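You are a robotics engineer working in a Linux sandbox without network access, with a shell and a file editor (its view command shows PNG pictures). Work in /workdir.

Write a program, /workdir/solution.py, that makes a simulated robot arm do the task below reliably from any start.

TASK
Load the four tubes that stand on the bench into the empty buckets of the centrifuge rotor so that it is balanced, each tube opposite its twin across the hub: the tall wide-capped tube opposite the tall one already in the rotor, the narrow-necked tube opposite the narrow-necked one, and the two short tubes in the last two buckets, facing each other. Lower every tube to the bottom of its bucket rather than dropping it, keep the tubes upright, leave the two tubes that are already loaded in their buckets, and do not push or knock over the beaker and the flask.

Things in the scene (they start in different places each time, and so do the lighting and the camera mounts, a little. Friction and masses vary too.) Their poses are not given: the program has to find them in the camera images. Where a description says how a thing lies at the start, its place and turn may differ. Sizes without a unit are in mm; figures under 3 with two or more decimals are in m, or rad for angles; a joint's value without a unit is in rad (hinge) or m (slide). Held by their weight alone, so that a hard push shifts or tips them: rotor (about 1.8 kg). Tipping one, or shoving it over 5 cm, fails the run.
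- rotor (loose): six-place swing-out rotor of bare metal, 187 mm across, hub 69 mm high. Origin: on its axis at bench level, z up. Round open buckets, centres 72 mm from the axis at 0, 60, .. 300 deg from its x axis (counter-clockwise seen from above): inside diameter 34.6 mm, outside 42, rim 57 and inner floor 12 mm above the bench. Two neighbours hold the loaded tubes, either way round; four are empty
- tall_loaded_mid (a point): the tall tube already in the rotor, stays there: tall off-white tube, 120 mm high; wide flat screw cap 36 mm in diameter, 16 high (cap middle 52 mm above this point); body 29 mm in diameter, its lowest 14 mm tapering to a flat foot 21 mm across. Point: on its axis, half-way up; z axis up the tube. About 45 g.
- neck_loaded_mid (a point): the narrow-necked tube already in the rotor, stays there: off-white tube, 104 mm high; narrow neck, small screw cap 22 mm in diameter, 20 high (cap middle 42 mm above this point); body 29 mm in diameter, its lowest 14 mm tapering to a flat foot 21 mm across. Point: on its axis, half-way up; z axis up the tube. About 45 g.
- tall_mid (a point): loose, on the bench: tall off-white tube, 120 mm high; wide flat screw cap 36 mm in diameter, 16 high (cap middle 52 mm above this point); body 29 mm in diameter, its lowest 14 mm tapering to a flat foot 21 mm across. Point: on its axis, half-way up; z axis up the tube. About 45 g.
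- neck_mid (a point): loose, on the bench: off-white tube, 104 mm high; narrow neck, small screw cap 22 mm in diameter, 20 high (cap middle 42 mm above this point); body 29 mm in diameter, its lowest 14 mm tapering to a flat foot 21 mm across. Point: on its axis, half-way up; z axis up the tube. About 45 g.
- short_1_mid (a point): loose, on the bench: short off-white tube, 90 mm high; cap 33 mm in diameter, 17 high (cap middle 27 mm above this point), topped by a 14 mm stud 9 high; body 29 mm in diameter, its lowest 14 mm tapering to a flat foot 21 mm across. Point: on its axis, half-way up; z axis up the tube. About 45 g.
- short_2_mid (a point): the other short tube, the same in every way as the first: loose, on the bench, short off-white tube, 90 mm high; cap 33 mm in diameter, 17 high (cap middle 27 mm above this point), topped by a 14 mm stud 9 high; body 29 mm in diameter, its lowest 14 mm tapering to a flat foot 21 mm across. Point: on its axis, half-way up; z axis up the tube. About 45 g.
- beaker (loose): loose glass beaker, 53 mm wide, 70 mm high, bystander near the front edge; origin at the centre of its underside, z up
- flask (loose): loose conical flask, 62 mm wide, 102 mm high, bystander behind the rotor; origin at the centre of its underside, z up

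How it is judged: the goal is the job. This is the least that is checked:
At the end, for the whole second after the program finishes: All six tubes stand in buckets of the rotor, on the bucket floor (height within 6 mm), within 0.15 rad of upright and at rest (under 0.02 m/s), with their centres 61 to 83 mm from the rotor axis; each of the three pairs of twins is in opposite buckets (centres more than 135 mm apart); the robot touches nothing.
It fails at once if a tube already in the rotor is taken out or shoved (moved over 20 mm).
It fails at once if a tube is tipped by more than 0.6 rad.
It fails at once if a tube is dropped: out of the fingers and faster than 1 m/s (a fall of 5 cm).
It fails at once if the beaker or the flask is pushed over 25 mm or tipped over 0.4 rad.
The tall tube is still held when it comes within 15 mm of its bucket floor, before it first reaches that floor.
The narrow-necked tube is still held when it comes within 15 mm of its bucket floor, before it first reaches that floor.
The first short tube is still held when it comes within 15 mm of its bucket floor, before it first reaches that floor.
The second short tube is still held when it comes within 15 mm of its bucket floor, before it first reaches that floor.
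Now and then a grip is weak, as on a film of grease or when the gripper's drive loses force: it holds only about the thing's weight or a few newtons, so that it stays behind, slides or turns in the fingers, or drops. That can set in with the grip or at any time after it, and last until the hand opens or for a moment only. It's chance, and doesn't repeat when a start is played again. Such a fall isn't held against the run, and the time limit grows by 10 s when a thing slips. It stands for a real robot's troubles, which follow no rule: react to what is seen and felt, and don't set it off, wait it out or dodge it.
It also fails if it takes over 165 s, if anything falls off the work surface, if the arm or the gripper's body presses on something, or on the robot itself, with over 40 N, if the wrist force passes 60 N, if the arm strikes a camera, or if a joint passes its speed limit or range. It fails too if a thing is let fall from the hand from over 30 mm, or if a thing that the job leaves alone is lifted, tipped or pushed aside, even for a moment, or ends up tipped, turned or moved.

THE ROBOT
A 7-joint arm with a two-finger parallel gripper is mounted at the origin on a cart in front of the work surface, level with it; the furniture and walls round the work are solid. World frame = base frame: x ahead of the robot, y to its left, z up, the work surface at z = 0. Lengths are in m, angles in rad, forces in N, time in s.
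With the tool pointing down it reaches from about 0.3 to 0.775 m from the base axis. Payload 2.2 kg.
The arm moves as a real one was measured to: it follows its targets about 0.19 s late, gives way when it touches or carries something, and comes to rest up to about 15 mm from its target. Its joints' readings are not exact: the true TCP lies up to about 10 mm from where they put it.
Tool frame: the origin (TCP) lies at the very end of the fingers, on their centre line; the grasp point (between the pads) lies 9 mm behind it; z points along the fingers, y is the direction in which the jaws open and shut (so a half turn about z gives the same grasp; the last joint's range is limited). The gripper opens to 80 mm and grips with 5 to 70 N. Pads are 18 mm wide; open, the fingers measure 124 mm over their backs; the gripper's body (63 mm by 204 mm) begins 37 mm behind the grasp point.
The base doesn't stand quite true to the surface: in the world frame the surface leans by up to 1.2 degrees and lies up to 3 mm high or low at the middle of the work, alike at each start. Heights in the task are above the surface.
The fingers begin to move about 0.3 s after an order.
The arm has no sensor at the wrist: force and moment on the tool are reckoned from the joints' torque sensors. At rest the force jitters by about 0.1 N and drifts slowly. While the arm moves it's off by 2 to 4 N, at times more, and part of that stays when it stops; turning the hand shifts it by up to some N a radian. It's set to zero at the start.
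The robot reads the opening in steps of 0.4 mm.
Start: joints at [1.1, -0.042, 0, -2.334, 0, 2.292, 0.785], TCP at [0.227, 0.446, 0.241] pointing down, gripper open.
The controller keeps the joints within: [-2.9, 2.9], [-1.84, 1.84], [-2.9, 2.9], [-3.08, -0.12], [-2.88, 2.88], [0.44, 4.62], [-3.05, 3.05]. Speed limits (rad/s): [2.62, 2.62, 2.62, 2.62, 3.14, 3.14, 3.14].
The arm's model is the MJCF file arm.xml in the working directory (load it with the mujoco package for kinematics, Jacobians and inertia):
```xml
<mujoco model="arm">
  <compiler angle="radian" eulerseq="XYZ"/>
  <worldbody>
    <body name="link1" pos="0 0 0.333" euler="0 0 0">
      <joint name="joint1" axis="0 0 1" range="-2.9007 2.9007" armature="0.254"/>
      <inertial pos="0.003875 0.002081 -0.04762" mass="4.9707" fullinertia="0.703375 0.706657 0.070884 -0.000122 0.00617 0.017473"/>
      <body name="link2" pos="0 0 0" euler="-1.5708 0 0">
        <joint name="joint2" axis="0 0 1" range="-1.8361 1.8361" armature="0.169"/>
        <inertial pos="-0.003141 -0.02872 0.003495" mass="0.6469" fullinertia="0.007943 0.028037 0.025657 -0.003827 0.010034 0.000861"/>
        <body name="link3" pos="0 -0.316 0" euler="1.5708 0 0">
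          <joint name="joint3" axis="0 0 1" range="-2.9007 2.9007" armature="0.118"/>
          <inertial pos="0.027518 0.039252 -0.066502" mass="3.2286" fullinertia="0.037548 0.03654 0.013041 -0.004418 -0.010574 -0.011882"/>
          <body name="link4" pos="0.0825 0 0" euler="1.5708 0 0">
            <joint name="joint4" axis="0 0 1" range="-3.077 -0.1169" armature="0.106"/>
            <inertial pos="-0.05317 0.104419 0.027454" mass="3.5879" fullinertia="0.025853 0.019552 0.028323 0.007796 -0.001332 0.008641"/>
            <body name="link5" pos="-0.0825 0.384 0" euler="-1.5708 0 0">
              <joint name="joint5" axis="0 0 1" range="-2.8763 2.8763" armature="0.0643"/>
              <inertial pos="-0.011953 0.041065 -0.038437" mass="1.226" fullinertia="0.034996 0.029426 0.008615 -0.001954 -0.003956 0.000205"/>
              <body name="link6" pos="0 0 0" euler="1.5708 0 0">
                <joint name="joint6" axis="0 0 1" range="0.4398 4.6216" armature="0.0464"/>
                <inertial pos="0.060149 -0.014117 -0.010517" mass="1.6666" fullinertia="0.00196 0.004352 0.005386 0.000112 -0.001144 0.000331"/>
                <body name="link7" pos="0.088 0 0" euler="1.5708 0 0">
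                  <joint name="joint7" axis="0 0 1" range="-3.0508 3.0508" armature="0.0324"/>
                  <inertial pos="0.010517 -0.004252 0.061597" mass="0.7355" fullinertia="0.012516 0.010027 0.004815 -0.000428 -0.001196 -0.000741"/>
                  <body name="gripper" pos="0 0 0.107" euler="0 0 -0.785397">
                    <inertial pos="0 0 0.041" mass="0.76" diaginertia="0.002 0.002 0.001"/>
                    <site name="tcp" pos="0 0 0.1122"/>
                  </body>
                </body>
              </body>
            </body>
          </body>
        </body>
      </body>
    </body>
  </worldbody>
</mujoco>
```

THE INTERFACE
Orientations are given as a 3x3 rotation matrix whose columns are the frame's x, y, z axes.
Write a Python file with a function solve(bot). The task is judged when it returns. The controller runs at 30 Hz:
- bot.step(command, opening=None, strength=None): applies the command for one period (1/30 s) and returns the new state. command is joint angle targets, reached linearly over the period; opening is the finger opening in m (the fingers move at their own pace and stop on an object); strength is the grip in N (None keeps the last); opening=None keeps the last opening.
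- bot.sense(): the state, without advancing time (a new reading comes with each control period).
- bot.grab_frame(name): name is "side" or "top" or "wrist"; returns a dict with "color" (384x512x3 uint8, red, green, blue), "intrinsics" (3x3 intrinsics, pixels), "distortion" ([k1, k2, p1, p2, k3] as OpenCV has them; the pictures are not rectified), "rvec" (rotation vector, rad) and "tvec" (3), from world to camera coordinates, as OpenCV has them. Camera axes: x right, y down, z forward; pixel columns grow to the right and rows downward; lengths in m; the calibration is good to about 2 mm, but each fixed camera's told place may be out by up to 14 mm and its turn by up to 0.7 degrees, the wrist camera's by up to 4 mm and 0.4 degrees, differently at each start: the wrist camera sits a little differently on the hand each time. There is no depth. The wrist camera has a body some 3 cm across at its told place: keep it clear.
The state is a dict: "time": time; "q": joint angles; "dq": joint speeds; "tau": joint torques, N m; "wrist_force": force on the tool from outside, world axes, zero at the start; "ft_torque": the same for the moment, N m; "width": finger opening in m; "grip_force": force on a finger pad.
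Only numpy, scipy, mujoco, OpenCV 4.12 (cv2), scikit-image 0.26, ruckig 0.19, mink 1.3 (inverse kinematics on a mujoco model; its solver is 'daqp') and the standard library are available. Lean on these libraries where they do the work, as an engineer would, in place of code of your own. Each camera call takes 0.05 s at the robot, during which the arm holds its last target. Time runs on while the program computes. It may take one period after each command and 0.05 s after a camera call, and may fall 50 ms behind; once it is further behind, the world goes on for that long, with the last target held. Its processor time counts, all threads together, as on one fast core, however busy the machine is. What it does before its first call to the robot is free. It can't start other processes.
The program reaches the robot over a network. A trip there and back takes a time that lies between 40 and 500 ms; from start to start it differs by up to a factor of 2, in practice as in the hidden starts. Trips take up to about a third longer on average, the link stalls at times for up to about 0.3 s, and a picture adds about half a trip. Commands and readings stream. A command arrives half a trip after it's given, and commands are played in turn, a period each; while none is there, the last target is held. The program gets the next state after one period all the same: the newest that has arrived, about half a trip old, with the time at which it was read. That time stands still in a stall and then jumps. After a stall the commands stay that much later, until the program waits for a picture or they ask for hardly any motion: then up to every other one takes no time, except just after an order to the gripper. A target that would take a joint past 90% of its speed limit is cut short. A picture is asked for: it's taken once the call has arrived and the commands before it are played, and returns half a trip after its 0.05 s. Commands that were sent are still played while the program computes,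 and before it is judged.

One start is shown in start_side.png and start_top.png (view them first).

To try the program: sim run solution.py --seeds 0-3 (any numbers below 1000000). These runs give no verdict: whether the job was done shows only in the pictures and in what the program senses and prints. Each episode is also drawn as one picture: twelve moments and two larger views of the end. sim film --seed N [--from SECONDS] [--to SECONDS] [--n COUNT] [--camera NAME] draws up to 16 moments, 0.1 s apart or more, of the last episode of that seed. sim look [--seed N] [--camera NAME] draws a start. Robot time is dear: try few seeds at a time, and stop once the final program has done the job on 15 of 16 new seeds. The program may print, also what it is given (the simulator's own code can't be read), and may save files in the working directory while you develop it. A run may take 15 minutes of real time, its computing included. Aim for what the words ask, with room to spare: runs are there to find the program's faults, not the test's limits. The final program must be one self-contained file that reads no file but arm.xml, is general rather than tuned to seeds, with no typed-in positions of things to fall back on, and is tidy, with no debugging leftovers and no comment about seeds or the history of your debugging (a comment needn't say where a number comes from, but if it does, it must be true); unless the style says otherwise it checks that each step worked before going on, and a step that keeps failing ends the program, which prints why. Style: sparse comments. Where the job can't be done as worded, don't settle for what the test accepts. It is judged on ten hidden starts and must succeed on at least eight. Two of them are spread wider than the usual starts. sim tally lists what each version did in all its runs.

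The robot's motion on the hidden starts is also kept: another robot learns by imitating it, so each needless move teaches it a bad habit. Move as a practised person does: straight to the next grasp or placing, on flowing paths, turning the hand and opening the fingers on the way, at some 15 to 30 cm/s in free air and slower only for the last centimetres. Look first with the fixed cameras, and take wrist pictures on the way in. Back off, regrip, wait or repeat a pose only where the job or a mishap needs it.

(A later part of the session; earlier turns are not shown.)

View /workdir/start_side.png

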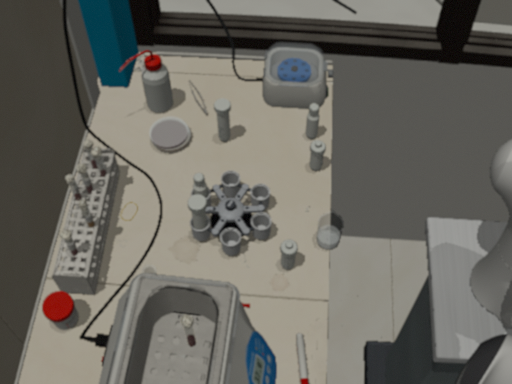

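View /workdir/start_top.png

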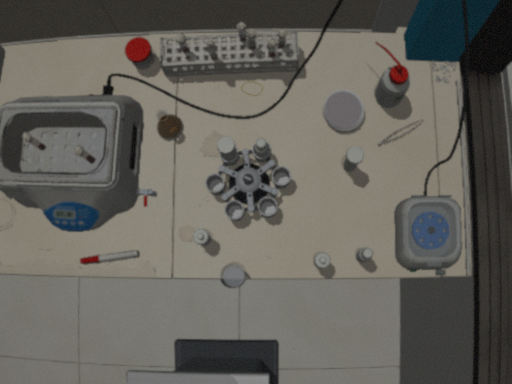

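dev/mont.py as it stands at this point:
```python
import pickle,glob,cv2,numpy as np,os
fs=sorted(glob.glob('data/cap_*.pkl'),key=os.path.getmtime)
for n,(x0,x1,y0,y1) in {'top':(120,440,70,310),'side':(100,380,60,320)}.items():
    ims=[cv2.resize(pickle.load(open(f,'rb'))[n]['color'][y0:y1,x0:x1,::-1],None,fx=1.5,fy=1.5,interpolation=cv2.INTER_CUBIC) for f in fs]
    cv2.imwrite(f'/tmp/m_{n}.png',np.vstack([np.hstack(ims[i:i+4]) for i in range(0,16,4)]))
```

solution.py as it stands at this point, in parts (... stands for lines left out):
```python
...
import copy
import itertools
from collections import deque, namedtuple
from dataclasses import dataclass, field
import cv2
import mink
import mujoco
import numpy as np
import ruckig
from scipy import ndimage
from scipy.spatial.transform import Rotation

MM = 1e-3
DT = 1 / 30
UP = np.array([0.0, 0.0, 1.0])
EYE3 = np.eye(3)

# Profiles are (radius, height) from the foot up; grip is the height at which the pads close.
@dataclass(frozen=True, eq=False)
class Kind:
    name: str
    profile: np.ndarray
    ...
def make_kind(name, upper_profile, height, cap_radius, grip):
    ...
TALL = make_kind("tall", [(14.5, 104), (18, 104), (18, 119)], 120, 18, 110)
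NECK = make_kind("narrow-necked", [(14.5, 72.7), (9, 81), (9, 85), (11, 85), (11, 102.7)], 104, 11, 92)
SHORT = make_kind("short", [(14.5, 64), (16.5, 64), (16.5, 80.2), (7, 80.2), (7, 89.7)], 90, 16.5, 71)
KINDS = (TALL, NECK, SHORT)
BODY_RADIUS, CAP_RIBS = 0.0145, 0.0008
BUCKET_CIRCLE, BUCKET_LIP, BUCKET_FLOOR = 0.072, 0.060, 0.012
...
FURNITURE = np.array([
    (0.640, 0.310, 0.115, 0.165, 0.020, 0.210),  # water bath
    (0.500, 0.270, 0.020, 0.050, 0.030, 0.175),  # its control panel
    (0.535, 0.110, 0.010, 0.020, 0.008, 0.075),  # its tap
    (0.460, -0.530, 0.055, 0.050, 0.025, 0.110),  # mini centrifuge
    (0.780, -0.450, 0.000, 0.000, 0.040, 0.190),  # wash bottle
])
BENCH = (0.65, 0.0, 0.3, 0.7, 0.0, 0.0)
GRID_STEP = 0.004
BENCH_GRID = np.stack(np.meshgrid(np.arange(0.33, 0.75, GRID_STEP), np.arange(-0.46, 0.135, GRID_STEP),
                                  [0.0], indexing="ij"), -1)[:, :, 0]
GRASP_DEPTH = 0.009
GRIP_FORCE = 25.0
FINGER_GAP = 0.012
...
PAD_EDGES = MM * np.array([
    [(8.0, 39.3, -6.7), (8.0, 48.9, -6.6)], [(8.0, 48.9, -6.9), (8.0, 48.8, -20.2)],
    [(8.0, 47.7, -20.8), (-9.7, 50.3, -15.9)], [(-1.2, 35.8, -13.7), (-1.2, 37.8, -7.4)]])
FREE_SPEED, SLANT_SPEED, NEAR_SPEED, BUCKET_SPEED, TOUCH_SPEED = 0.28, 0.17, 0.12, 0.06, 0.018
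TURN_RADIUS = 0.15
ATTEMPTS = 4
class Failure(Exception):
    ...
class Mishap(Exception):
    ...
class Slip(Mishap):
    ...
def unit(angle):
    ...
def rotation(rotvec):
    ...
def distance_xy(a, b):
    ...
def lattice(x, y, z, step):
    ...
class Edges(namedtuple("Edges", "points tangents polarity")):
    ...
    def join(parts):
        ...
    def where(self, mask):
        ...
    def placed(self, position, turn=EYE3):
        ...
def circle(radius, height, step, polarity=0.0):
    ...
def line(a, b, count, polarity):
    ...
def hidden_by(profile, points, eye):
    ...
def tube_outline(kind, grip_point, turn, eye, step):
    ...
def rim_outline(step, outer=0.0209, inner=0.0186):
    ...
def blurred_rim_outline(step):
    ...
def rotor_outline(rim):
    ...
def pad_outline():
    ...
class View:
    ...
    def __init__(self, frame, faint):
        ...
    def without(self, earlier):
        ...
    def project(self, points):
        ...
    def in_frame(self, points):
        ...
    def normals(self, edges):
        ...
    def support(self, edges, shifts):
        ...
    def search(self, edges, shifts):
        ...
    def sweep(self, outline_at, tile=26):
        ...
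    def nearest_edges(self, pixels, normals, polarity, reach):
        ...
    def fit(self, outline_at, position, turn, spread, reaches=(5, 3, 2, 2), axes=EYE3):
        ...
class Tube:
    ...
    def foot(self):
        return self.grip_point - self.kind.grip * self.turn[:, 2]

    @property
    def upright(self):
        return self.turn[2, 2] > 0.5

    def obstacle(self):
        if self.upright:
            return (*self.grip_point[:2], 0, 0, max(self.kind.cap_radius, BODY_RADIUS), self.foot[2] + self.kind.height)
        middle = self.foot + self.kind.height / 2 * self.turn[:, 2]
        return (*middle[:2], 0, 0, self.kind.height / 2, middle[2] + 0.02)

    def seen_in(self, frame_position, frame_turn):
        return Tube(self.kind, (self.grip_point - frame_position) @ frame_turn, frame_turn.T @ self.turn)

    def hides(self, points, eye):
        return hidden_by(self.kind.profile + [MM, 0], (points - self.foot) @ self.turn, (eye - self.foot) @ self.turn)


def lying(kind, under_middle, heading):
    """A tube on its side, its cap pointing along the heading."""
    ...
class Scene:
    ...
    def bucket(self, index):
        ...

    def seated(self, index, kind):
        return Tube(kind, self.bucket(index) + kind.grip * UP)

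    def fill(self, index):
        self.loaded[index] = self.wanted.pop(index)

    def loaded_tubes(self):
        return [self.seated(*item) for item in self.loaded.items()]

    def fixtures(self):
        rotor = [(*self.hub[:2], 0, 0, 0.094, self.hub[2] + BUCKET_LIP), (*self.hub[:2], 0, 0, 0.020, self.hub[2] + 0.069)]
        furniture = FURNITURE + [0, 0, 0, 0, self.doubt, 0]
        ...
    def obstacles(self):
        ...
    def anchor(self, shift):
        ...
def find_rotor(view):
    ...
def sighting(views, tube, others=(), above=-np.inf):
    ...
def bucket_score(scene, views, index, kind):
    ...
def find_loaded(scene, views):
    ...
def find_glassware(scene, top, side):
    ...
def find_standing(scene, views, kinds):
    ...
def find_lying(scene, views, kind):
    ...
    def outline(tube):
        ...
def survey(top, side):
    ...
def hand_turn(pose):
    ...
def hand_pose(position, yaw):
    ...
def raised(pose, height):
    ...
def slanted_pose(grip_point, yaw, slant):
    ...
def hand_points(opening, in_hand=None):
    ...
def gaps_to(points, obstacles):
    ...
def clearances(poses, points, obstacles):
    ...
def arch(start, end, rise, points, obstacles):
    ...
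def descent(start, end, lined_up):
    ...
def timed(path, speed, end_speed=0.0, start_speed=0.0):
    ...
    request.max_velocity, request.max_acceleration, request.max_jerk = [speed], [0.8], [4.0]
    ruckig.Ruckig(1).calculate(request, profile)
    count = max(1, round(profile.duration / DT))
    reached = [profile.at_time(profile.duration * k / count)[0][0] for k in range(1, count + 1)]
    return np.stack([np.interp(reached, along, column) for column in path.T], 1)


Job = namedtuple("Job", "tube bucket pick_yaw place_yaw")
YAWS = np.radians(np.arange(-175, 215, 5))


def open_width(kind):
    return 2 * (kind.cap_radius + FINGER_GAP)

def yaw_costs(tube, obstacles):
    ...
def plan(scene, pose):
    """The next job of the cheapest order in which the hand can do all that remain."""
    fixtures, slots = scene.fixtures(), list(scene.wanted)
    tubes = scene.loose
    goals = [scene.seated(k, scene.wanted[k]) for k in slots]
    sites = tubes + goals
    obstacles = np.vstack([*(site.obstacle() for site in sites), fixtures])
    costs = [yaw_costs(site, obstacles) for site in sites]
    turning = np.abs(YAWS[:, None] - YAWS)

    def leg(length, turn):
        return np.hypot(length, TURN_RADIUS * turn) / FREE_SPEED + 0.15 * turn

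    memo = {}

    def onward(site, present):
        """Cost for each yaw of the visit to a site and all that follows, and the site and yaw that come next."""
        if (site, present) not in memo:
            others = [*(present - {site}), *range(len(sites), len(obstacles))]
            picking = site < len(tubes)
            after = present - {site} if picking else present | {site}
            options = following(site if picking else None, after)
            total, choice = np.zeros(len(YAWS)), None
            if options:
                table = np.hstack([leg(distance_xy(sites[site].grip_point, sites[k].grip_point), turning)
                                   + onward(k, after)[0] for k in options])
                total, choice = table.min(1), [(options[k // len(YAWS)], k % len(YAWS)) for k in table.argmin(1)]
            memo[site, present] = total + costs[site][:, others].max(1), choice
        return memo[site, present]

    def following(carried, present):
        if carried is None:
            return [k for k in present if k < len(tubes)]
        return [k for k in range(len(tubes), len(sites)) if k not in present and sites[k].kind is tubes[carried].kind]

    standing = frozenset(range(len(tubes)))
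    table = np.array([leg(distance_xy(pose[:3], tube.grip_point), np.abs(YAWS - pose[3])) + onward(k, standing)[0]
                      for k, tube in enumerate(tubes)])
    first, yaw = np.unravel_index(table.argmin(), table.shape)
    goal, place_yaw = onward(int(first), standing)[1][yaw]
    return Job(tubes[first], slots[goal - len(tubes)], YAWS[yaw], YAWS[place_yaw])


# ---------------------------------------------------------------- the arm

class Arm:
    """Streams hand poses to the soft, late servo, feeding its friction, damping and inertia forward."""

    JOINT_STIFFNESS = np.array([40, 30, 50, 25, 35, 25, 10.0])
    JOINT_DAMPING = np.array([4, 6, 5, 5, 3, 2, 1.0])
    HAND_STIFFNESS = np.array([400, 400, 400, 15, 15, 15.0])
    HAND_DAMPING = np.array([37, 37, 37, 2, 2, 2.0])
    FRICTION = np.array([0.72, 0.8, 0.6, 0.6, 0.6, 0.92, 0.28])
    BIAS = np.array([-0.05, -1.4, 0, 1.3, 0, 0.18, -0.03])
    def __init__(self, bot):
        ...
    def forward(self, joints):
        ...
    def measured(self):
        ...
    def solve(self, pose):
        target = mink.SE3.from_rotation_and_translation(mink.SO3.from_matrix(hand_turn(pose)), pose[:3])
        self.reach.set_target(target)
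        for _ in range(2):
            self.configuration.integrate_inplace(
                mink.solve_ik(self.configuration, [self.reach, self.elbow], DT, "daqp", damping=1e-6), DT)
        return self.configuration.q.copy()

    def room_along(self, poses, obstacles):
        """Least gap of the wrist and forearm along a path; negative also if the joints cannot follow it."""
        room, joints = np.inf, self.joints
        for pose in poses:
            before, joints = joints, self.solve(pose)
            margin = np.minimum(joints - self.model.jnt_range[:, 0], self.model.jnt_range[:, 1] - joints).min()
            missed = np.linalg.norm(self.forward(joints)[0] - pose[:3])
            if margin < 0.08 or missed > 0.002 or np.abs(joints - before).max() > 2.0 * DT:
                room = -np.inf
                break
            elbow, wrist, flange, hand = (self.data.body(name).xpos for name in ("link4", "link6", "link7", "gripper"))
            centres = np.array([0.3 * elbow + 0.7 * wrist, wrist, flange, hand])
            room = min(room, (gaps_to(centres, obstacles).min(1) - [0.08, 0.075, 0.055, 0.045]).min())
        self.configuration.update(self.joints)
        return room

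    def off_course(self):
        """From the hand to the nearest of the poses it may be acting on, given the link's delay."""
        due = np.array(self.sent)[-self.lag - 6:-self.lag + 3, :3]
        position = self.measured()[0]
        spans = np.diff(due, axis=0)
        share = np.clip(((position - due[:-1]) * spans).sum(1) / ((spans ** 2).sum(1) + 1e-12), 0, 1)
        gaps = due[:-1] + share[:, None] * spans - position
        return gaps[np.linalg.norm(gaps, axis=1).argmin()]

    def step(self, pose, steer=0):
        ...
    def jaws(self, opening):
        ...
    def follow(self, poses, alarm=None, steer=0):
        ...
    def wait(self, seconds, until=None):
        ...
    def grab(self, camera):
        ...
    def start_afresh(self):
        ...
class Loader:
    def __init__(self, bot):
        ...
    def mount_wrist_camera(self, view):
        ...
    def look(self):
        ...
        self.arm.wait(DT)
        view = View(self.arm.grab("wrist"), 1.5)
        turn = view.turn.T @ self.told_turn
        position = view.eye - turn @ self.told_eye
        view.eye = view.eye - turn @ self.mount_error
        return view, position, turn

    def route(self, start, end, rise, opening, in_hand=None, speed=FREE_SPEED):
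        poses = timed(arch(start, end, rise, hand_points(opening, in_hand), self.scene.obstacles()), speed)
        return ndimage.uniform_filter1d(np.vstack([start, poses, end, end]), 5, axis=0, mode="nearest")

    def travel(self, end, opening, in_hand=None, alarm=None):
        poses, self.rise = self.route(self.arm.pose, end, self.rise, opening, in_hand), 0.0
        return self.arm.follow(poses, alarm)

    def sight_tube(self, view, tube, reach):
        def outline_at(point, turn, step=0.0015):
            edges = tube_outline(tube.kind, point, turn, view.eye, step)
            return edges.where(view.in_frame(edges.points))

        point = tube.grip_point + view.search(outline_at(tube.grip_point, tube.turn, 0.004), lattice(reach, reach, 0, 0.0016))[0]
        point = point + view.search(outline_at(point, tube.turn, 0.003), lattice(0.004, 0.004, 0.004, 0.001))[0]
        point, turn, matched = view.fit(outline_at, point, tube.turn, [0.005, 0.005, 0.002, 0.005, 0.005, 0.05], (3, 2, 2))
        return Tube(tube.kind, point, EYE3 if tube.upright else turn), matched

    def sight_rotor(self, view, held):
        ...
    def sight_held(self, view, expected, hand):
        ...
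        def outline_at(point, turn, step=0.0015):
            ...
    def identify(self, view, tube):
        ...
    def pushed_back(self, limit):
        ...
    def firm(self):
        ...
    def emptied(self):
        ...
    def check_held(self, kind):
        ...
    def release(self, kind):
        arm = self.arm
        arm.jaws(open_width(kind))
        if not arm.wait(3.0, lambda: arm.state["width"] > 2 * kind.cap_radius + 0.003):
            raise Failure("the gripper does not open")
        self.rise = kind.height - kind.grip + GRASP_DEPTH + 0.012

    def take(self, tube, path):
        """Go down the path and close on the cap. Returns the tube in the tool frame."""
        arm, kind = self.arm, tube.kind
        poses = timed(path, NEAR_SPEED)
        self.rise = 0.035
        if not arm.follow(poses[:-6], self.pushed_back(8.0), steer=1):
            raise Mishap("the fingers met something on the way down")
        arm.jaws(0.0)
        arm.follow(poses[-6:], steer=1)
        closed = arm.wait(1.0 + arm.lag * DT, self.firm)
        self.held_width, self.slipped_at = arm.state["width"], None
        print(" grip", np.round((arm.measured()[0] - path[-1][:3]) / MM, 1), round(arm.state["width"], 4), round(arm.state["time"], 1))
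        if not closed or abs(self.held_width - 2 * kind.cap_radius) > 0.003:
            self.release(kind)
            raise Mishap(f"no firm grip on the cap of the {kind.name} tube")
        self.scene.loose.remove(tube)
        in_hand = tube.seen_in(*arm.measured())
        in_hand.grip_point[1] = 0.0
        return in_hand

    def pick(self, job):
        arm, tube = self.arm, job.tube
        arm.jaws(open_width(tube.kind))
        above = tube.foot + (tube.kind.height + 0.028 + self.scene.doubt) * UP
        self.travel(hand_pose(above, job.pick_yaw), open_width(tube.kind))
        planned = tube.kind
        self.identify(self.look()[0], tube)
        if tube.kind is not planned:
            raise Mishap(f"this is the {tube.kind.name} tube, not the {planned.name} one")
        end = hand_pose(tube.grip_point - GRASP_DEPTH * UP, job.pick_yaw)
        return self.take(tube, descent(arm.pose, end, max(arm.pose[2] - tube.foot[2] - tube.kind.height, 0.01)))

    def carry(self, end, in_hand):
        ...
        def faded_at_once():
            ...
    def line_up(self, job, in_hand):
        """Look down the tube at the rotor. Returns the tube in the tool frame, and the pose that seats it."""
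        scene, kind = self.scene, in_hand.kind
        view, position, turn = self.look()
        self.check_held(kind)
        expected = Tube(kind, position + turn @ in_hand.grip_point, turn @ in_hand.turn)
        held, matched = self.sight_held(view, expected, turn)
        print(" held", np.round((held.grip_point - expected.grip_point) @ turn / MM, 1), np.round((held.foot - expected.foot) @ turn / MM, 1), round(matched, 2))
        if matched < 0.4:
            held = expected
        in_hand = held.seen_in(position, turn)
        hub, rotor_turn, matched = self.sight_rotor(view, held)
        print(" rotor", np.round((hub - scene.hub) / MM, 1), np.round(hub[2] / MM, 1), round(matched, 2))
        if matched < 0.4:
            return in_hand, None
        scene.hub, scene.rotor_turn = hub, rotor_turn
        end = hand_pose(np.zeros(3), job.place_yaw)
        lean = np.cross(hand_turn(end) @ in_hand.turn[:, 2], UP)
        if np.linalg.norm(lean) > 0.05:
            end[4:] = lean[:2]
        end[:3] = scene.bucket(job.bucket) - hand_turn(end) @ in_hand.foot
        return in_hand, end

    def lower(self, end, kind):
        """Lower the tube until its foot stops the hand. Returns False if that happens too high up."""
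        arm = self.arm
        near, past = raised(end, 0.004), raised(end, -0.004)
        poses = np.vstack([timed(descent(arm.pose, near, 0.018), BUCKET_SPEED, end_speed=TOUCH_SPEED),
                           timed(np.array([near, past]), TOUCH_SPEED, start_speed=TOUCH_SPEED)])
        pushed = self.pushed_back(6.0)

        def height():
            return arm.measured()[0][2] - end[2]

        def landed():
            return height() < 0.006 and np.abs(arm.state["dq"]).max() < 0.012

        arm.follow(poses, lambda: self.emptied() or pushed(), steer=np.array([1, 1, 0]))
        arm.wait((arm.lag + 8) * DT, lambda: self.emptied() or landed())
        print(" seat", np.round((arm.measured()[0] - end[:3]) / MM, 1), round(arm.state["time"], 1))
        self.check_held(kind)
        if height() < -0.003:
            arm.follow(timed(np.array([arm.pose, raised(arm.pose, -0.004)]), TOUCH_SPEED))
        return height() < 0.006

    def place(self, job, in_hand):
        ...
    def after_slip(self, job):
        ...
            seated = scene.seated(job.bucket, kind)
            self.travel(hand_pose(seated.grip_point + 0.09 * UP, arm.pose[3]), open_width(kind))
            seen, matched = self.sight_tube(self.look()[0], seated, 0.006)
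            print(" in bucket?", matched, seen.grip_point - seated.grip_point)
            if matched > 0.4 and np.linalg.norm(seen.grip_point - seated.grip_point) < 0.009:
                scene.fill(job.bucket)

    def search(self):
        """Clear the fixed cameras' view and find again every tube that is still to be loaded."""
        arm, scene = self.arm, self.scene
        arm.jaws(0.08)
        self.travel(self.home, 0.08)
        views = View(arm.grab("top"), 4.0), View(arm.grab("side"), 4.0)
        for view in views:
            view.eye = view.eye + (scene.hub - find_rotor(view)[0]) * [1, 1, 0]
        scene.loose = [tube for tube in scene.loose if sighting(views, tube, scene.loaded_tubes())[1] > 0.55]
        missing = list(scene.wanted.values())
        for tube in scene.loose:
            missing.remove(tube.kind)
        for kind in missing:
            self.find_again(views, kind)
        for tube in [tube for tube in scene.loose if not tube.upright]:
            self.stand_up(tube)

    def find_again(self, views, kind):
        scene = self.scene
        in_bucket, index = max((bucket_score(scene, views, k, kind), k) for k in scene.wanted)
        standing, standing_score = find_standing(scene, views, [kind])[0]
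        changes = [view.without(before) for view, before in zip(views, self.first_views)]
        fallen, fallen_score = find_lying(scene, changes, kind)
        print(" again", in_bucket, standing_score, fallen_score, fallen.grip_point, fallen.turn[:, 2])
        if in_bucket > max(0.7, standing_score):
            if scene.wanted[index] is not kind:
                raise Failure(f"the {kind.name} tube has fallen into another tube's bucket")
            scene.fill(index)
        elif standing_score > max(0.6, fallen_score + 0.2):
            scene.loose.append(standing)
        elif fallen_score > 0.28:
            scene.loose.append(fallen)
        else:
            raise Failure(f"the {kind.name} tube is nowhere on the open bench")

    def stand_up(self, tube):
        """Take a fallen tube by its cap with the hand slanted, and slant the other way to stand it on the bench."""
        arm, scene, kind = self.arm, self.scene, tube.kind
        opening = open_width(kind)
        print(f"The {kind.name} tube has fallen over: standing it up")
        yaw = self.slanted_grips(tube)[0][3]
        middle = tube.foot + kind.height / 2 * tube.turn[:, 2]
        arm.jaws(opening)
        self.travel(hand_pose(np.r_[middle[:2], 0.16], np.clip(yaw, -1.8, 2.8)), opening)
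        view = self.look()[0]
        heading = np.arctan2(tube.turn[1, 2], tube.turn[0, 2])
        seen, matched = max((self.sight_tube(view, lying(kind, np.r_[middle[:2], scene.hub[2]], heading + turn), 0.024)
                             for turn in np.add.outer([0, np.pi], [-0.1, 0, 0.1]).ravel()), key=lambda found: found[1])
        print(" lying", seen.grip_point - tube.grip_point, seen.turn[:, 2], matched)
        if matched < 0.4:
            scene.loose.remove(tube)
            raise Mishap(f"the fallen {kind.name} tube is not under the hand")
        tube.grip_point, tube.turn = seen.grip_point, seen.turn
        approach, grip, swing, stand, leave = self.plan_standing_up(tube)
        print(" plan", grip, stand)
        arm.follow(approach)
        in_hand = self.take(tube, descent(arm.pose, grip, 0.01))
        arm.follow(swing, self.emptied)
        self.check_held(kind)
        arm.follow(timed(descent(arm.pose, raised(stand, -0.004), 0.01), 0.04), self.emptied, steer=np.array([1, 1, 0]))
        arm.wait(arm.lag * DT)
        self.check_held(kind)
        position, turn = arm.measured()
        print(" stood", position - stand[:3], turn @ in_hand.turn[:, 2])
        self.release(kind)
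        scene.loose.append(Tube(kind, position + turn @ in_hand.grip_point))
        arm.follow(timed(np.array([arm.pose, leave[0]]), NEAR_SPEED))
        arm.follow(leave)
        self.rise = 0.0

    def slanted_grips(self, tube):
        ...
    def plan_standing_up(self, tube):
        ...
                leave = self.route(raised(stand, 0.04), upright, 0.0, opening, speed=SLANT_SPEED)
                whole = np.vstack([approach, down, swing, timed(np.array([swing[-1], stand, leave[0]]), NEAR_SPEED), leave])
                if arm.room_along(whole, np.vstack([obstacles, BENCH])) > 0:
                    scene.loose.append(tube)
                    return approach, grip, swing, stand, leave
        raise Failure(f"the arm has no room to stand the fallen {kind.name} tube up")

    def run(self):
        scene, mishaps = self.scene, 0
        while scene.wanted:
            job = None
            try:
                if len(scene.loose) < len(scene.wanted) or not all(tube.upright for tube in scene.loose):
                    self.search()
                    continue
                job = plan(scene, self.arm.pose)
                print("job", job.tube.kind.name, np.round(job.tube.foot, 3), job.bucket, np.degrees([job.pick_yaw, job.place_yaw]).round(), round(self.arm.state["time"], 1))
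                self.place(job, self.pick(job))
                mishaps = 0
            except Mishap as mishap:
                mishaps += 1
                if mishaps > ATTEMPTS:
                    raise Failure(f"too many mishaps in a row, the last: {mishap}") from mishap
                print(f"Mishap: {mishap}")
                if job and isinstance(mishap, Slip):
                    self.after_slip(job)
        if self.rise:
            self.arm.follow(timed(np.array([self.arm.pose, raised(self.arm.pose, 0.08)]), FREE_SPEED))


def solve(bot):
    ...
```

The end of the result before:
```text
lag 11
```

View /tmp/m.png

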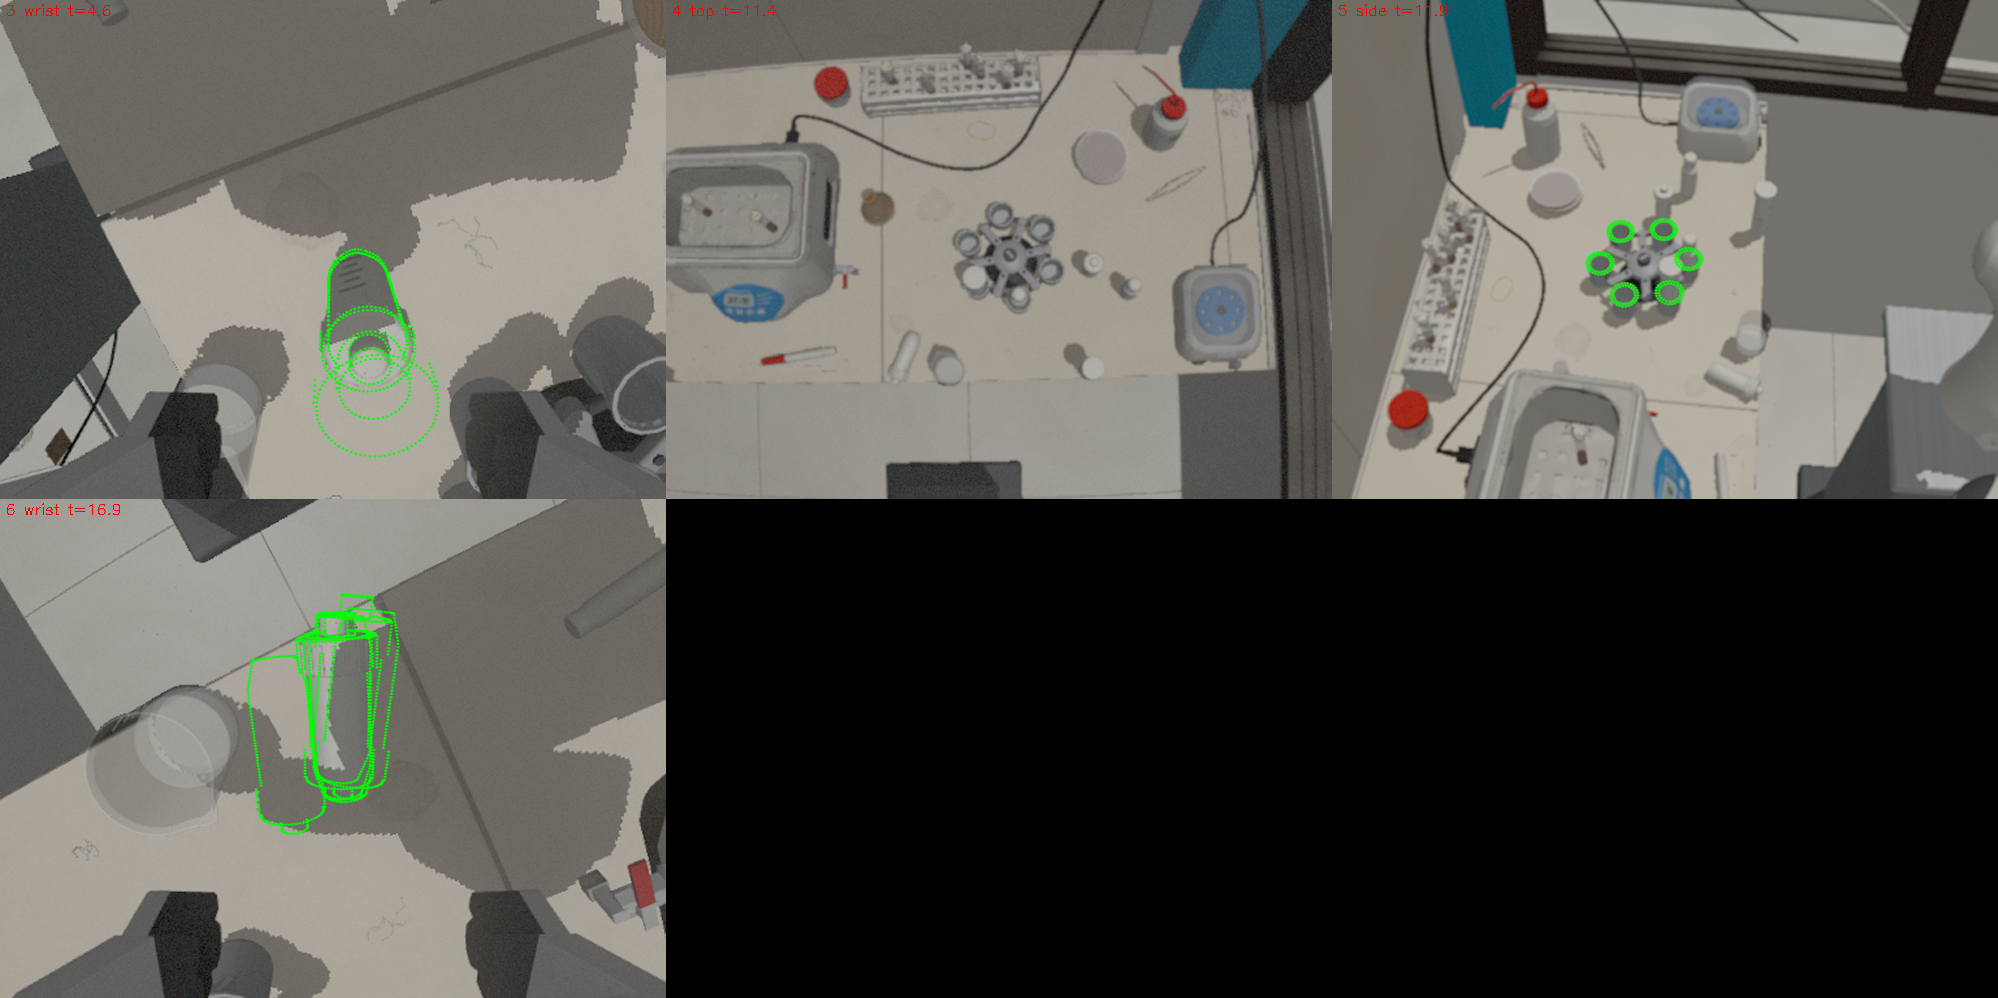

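```bash
cd /workdir; python - <<'E'
s=open('solution.py').read()
def rep(a,b):
    global s
    assert s.count(a)==1,(s.count(a),a); s=s.replace(a,b)
a=s.index("    def search(self):\n        \"\"\"Clear");b=s.index("    def find_again(")
s=s[:a]+'''    def search(self):
        """Clear the fixed cameras' view and find again every tube that is still to be loaded."""
        arm, scene = self.arm, self.scene
        arm.jaws(0.08)
        self.travel(self.home, 0.08)
        views = View(arm.grab("top"), 4.0), View(arm.grab("side"), 4.0)
        for view in views:
            view.eye = view.eye + (scene.hub - find_rotor(view)[0]) * [1, 1, 0]
        scene.loose = [t for t in scene.standing() if sighting(views, t, scene.loaded_tubes())[1] > 0.55]
        missing = list(scene.wanted.values())
        for tube in scene.loose:
            missing.remove(tube.kind)
        for kind in missing:
            self.find_again(views, kind)

'''+s[b:]
a=s.index("    def stand_up(self");b=s.index("    def run(self):")
s=s[:a]+'''    def rescue(self, tube):
        """Stand a fallen tube up or, where there is no room for that, lay it down in the open."""
        arm, scene, kind = self.arm, self.scene, tube.kind
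        print(f"The {kind.name} tube has fallen over: picking it up")
        arm.jaws(open_width(kind))
        heading = np.arctan2(tube.turn[1, 2], tube.turn[0, 2])
        yaw = arm.pose[3] + (heading - arm.pose[3] + np.pi / 2) % np.pi - np.pi / 2
        under_middle = np.r_[tube.at(kind.height / 2)[:2], scene.hub[2]]
        self.travel(hand_pose(under_middle + 0.18 * UP, np.clip(yaw, -1.5, 2.5)), open_width(kind))
        view = self.look()[0]
        guesses = [lying(kind, under_middle, heading + flip + nudge) for flip in (0, np.pi) for nudge in (-0.1, 0, 0.1)]
        seen, matched = max((self.sight_tube(view, guess, 0.024) for guess in guesses), key=lambda found: found[1])
        print(" lying", seen.grip_point - tube.grip_point, seen.turn[:, 2], matched)
        scene.loose.remove(tube)
        if matched < 0.4:
            raise Mishap(f"the fallen {kind.name} tube is not under the hand")
        move = plan_rescue(arm, seen, scene)
        print(" plan", move.grip, move.put)
        scene.loose.append(seen)
        arm.follow(move.approach)
        in_hand = self.take(seen, descent(arm.pose, move.grip, 0.01), move.width)
        arm.follow(move.swing, self.emptied)
        self.check_held(kind)
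        arm.follow(timed(descent(arm.pose, raised(move.put, -0.004), 0.01), 0.04), self.emptied, steer=SIDEWAYS)
        arm.wait(arm.lag * DT)
        self.check_held(kind)
        put = in_hand.placed(*arm.measured())
        print(" stood", arm.measured()[0] - move.put[:3], put.turn[:, 2])
        self.release(kind)
        scene.loose.append(Tube(kind, put.grip_point) if put.upright else put)
        arm.follow(timed(np.array([arm.pose, move.put]), NEAR_SPEED))
        arm.follow(move.leave)
        self.rise = 0.0

'''+s[b:]
rep('''                if len(scene.loose) < len(scene.wanted) or not all(tube.upright for tube in scene.loose):
                    self.search()
                    continue
                job = plan(scene, self.arm.pose)
                print("job", job.tube.kind.name, np.round(job.tube.foot, 3), job.bucket, np.degrees([job.pick_yaw, job.place_yaw]).round(), round(self.arm.state["time"], 1))
                self.place(job, self.pick(job))
                mishaps = 0
''','''                if len(scene.loose) < len(scene.wanted):
                    self.search()
                elif scene.standing():
                    job = plan(scene, self.arm.pose)
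                    print("job", job.tube.kind.name, np.round(job.tube.foot, 3), job.bucket, np.degrees([job.pick_yaw, job.place_yaw]).round(), round(self.arm.state["time"], 1))
                    self.place(job, self.pick(job))
                    mishaps = 0
                else:
                    rescues += 1
                    if rescues > ATTEMPTS:
                        raise Failure("a fallen tube will not be stood up")
                    self.rescue(scene.loose[0])
''')
rep("scene, mishaps = self.scene, 0","scene, mishaps, rescues = self.scene, 0, 0")
rep("    tubes = scene.loose\n","    tubes = scene.standing()\n")
rep('''    def loaded_tubes(self):''','''    def standing(self):
        return [tube for tube in self.loose if tube.upright]

    def loaded_tubes(self):''')
rep('''        middle = self.foot + self.kind.height / 2 * self.turn[:, 2]
''','''        middle = self.at(self.kind.height / 2)
''')
rep('''    def obstacle(self):''','''    def at(self, height):
        return self.foot + height * self.turn[:, 2]

    def obstacle(self):''')
rep('''    def hides(self''','''    def placed(self, frame_position, frame_turn):
        return Tube(self.kind, frame_position + frame_turn @ self.grip_point, frame_turn @ self.turn)

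    def hides(self''')
rep("Tube(kind, position + turn @ in_hand.grip_point, turn @ in_hand.turn)","in_hand.placed(position, turn)")
rep("def take(self, tube, path):","def take(self, tube, path, width):")
rep("Go down the path and close on the cap.","Go down the path and close on the tube, which is that wide there.")
rep("abs(self.held_width - 2 * kind.cap_radius) > 0.003","abs(self.held_width - width) > 0.003")
rep("no firm grip on the cap of the","no firm grip on the")
rep('''        return self.take(tube, descent(arm.pose, end, max(arm.pose[2] - tube.foot[2] - tube.kind.height, 0.01)))''','''        headroom = max(arm.pose[2] - tube.at(tube.kind.height)[2], 0.01)
        return self.take(tube, descent(arm.pose, end, headroom), 2 * tube.kind.cap_radius)''')
rep('''arm.state["width"] > 2 * kind.cap_radius + 0.003''','''arm.state["width"] > min(self.held_width + 0.003, open_width(kind) - 0.002)''')
rep("steer=np.array([1, 1, 0]))\n        arm.wait((","steer=SIDEWAYS)\n        arm.wait((")
rep("EYE3 = np.eye(3)","SIDEWAYS = np.array([1.0, 1.0, 0.0])\nEYE3 = np.eye(3)")
rep("[0]) * [1, 1, 0]","[0]) * SIDEWAYS")
a=s.index("    def route(self");b=s.index("    def sight_tube(")
s=s[:a]+'''    def travel(self, end, opening, in_hand=None, alarm=None):
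        poses = route(self.arm.pose, end, self.rise, hand_points(opening, in_hand), self.scene.obstacles())
        self.rise = 0.0
        return self.arm.follow(poses, alarm)

'''+s[b:]
rep('''Job = namedtuple(''','''def route(start, end, rise, points, obstacles, speed=FREE_SPEED):
    poses = timed(arch(start, end, rise, points, obstacles), speed)
    return ndimage.uniform_filter1d(np.vstack([start, poses, end, end]), 5, axis=0, mode="nearest")


Job = namedtuple(''')
rep('''# ---------------------------------------------------------------- the arm
''','''Rescue = namedtuple("Rescue", "approach grip width swing put leave")


def side_grips(tube, obstacles):
    """Grips on a fallen tube as (pose, width, whether it can be stood up from there), the best first."""
    kind, heading = tube.kind, np.arctan2(tube.turn[1, 2], tube.turn[0, 2])
    options = []
    for height, slant, side in itertools.product((kind.grip, 0.048, 0.025), (0.75, 0.55, 0.95, 0, 0.3, -0.3, -0.65), (1, -1)):
        towards_palm = kind.height - height if slant > 0 else height
        if min(towards_palm, 0.05) * np.sin(abs(slant)) + 0.018 * np.cos(slant) < 0.034:
            yaw = (heading + np.pi * (side > 0) + 2.4) % (2 * np.pi) - 2.4
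            on_cap = height == kind.grip
            options.append((slanted_pose(tube.at(height) + 0.002 * UP, yaw, side * slant),
                            2 * (kind.cap_radius if on_cap else BODY_RADIUS), on_cap and slant > 0.5))
    room = clearances(np.array([option[0] for option in options]), hand_points(open_width(kind)), obstacles).min(1)
    merit = np.minimum(room, 0.015) + 0.008 * np.array([option[2] for option in options])
    return [options[k] for k in np.argsort(-merit, kind="stable") if room[k] > 0.002]


def resting_poses(in_hand, grip, stand, bench_height, obstacles):
    """Hand poses that put the held tube down in the open, standing or as it lay, the handiest first."""
    kind = in_hand.kind
    cells = BENCH_GRID[24:78:6, 20:125:6].reshape(-1, 3)
    cells = cells[gaps_to(cells, obstacles).min(1) > 0.055]
    lay = in_hand.placed(grip[:3], hand_turn(grip))
    slant = np.arctan2(in_hand.turn[0, 2], -in_hand.turn[2, 2]) if stand else grip[4:] @ unit(grip[3] - np.pi / 2)[:2]
    height = bench_height + kind.grip if stand else lay.grip_point[2]
    yaws = YAWS[::6]
    poses = np.array([slanted_pose(np.zeros(3), yaw, slant) for yaw in yaws])
    poses[:, :3] = height * UP - hand_turn(poses) @ in_hand.grip_point
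    poses = (poses + np.c_[cells, 0 * cells][:, None]).reshape(-1, 6)
    room = clearances(poses, hand_points(open_width(kind), in_hand), obstacles).min(1)
    effort = distance_xy(poses[:, :3], grip[:3]) + TURN_RADIUS * np.abs(poses[:, 3] - grip[3])
    if not stand:
        caps = np.repeat(cells, len(yaws), 0) + height * UP
        axes = hand_turn(poses) @ in_hand.turn[:, 2]
        regrips = np.array([slanted_pose(cap, np.arctan2(-axis[1], -axis[0]), 0.75) for cap, axis in zip(caps, axes)])
        wrist = np.vstack([hand_points(open_width(kind)), circle(0.08, -0.2, 0.04).points])
        room = np.minimum(room, clearances(regrips, wrist, obstacles).min(1))
        effort += 2 * np.abs(distance_xy(caps + 0.15 * axes, 0) - 0.56)
    return poses[np.argsort(effort)][room[np.argsort(effort)] > 0.015]


def plan_rescue(arm, tube, scene):
    obstacles, points = scene.obstacles(), hand_points(open_width(tube.kind))
    with_bench = np.vstack([obstacles, BENCH])
    for grip, width, stand in side_grips(tube, obstacles):
        above = raised(grip, 0.05)
        approach = route(arm.pose, above, 0.0, points, obstacles, SLANT_SPEED)
        way_in = np.vstack([approach, timed(np.array([above, grip]), NEAR_SPEED)])
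        if not arm.has_room(way_in, with_bench):
            continue
        in_hand = tube.seen_in(grip[:3], hand_turn(grip))
        laden = hand_points(width, in_hand)
        for put in resting_poses(in_hand, grip, stand, scene.hub[2], obstacles)[:40:4]:
            swing = route(grip, raised(put, 0.03), tube.kind.grip, laden, obstacles, SLANT_SPEED)
            leave = route(put, hand_pose(np.r_[put[:2], 0.19], put[3]), 0.04, points, obstacles, SLANT_SPEED)
            if arm.has_room(np.vstack([way_in, swing, timed(np.array([swing[-1], put]), NEAR_SPEED), leave]), with_bench):
                return Rescue(approach, grip, width, swing, put, leave)
    raise Failure(f"the fallen {tube.kind.name} tube lies where the hand cannot get at it")


# ---------------------------------------------------------------- the arm
''')
a=s.index("    def room_along(");b=s.index("    def off_course(")
s=s[:a]+'''    def has_room(self, poses, obstacles):
        """Whether the joints can follow the poses, with the wrist and forearm clear of the obstacles."""
        fits, joints = True, self.joints
        low, high = self.model.jnt_range.T
        for pose in poses[::3]:
            before, joints = joints, self.solve(pose)
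            missed = np.linalg.norm(self.forward(joints)[0] - pose[:3])
            elbow, wrist, flange, hand = (self.data.body(name).xpos for name in ("link4", "link6", "link7", "gripper"))
            gaps = gaps_to(np.array([0.3 * elbow + 0.7 * wrist, wrist, flange, hand]), obstacles).min(1)
            fits = (missed < 0.002 and (gaps > [0.08, 0.075, 0.055, 0.045]).all()
                    and np.minimum(joints - low, high - joints).min() > 0.12 and np.abs(joints - before).max() < 5 * DT)
            if not fits:
                break
        self.configuration.update(self.joints)
        return fits

'''+s[b:]
open('solution.py','w').write(s)
E
cat > dev/t9.py <<'E'
import sys,time,pickle,glob,os;sys.path.insert(0,'.')
from solution import *
import collections
np.set_printoptions(precision=2,suppress=True,linewidth=170)
rng=np.random.default_rng(0);res=collections.Counter()
class B:
    def sense(s): return D['state']
for f in sorted(glob.glob('data/cap_*.pkl')):
    D=pickle.load(open(f,'rb'));sc=survey(*[View(D[n],4.) for n in ('top','side')]);sc.doubt=0
    for t0 in sc.loose[:3]:
        sc2=copy.deepcopy(sc);sc2.loose=[];k=next(i for i in sc.wanted if sc.wanted[i] is t0.kind)
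        for i in sc.wanted:
            if i!=k: sc2.loaded[i]=sc.wanted[i]
        while True:
            p=t0.foot+rng.uniform(0,.6)*(sc.bucket(k)-t0.foot)+rng.normal(0,.04,3);p[2]=0
            tube=lying(t0.kind,p,rng.uniform(-np.pi,np.pi))
            pts=np.array([tube.at(h) for h in np.linspace(0,t0.kind.height,6)])
            if gaps_to(pts,sc2.obstacles()).min()>.015 and p[0]>.37: break
        out=[];t=time.time()
        for n in range(3):
            arm=Arm(B());goal=hand_pose(tube.at(.05)*SIDEWAYS+.18*UP,0.5)
            for u in np.linspace(0,1,40): q=arm.solve(arm.pose+u*(goal-arm.pose))
            arm.pose,arm.joints=goal,q
            try: mv=plan_rescue(arm,tube,sc2)
            except Failure: out.append('fail' if side_grips(tube,sc2.obstacles()) else 'nogrip');break
            tube=tube.seen_in(mv.grip[:3],hand_turn(mv.grip)).placed(mv.put[:3],hand_turn(mv.put))
            out.append('stand' if tube.upright else 'lay')
            if tube.upright: assert tube.turn[2,2]>.9999 and abs(tube.foot[2])<1e-3;break
        res[tuple(out)]+=1;print(p[:2],out,round(time.time()-t,1),end=' | ')
print(res)
E
OMP_NUM_THREADS=1 python dev/t9.py
```

```text
[ 0.55 -0.28] ['lay', 'lay', 'lay'] 2.9 | [0.45 0.02] ['fail'] 0.1 | [ 0.45 -0.2 ] ['fail'] 0.1 | [ 0.67 -0.38] ['lay', 'lay', 'lay'] 1.0 | [ 0.51 -0.01] ['lay', 'lay', 'lay'] 2.8 | [ 0.61 -0.31] ['fail'] 0.1 | [ 0.65 -0.29] ['stand'] 0.3 | [ 0.53 -0.33] ['lay', 'lay', 'lay'] 5.0 | [0.38 0.09] ['lay', 'stand'] 0.8 | [0.48 0.07] ['lay', 'lay', 'lay'] 0.8 | [ 0.52 -0.3 ] ['lay', 'stand'] 2.3 | [ 0.7  -0.28] ['stand'] 0.1 | [ 0.66 -0.24] ['lay', 'lay', 'lay'] 0.9 | [0.5  0.03] ['nogrip'] 0.0 | [ 0.62 -0.31] ['stand'] 0.3 | [0.51 0.02] ['lay', 'lay', 'lay'] 1.6 | [ 0.4  -0.27] ['lay', 'stand'] 0.8 | [ 0.61 -0.37] ['lay', 'stand'] 0.5 | [ 0.41 -0.3 ] ['stand'] 0.4 | [ 0.62 -0.08] ['nogrip'] 0.0 | [ 0.53 -0.38] ['lay', 'stand'] 0.5 | [ 0.48 -0.29] ['lay', 'lay', 'lay'] 7.3 | [ 0.46 -0.  ] ['nogrip'] 0.0 | [ 0.54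 -0.36] ['lay', 'lay', 'lay'] 0.8 | [ 0.65 -0.24] ['lay', 'lay', 'lay'] 1.3 | [ 0.5  -0.18] ['nogrip'] 0.0 | [ 0.5  -0.24] ['lay', 'lay', 'lay'] 4.7 | [ 0.58 -0.37] ['lay', 'lay', 'lay'] 1.7 | [ 0.41 -0.2 ] ['stand'] 0.6 | [ 0.6  -0.22] ['nogrip'] 0.0 | [ 0.59 -0.06] ['lay', 'lay', 'lay'] 1.9 | [ 0.37 -0.26] ['fail'] 0.1 | [ 0.42 -0.33] ['stand'] 0.4 | [ 0.4  -0.37] ['fail'] 0.2 | [ 0.41 -0.23] ['nogrip'] 0.1 | [ 0.61 -0.38] ['fail'] 0.1 | [ 0.47 -0.27] ['lay', 'lay', 'lay'] 2.0 | [0.5  0.07] ['nogrip'] 0.0 | [ 0.44 -0.25] ['lay', 'lay', 'lay'] 2.6 | [ 0.52 -0.22] ['nogrip'] 0.0 | [ 0.5  -0.28] ['lay', 'stand'] 2.6 | [ 0.58 -0.28] ['lay', 'lay', 'lay'] 8.0 | [ 0.46 -0.02] ['stand'] 2.1 | [ 0.55 -0.32] ['fail'] 0.4 | [ 0.41 -0.31] ['lay', 'lay', 'lay'] 1.0 | [ 0.48 -0.25] ['lay', 'lay', 'lay'] 2.7 | [ 0.58 -0.33] ['lay', 'lay', 'lay'] 2.4 | [ 0.47 -0.23] ['lay', 'lay', 'lay'] 3.0 | Counter({('lay', 'lay', 'lay'): 20, ('nogrip',): 8, ('fail',): 7, ('stand',): 7, ('lay', 'stand'): 6})
```

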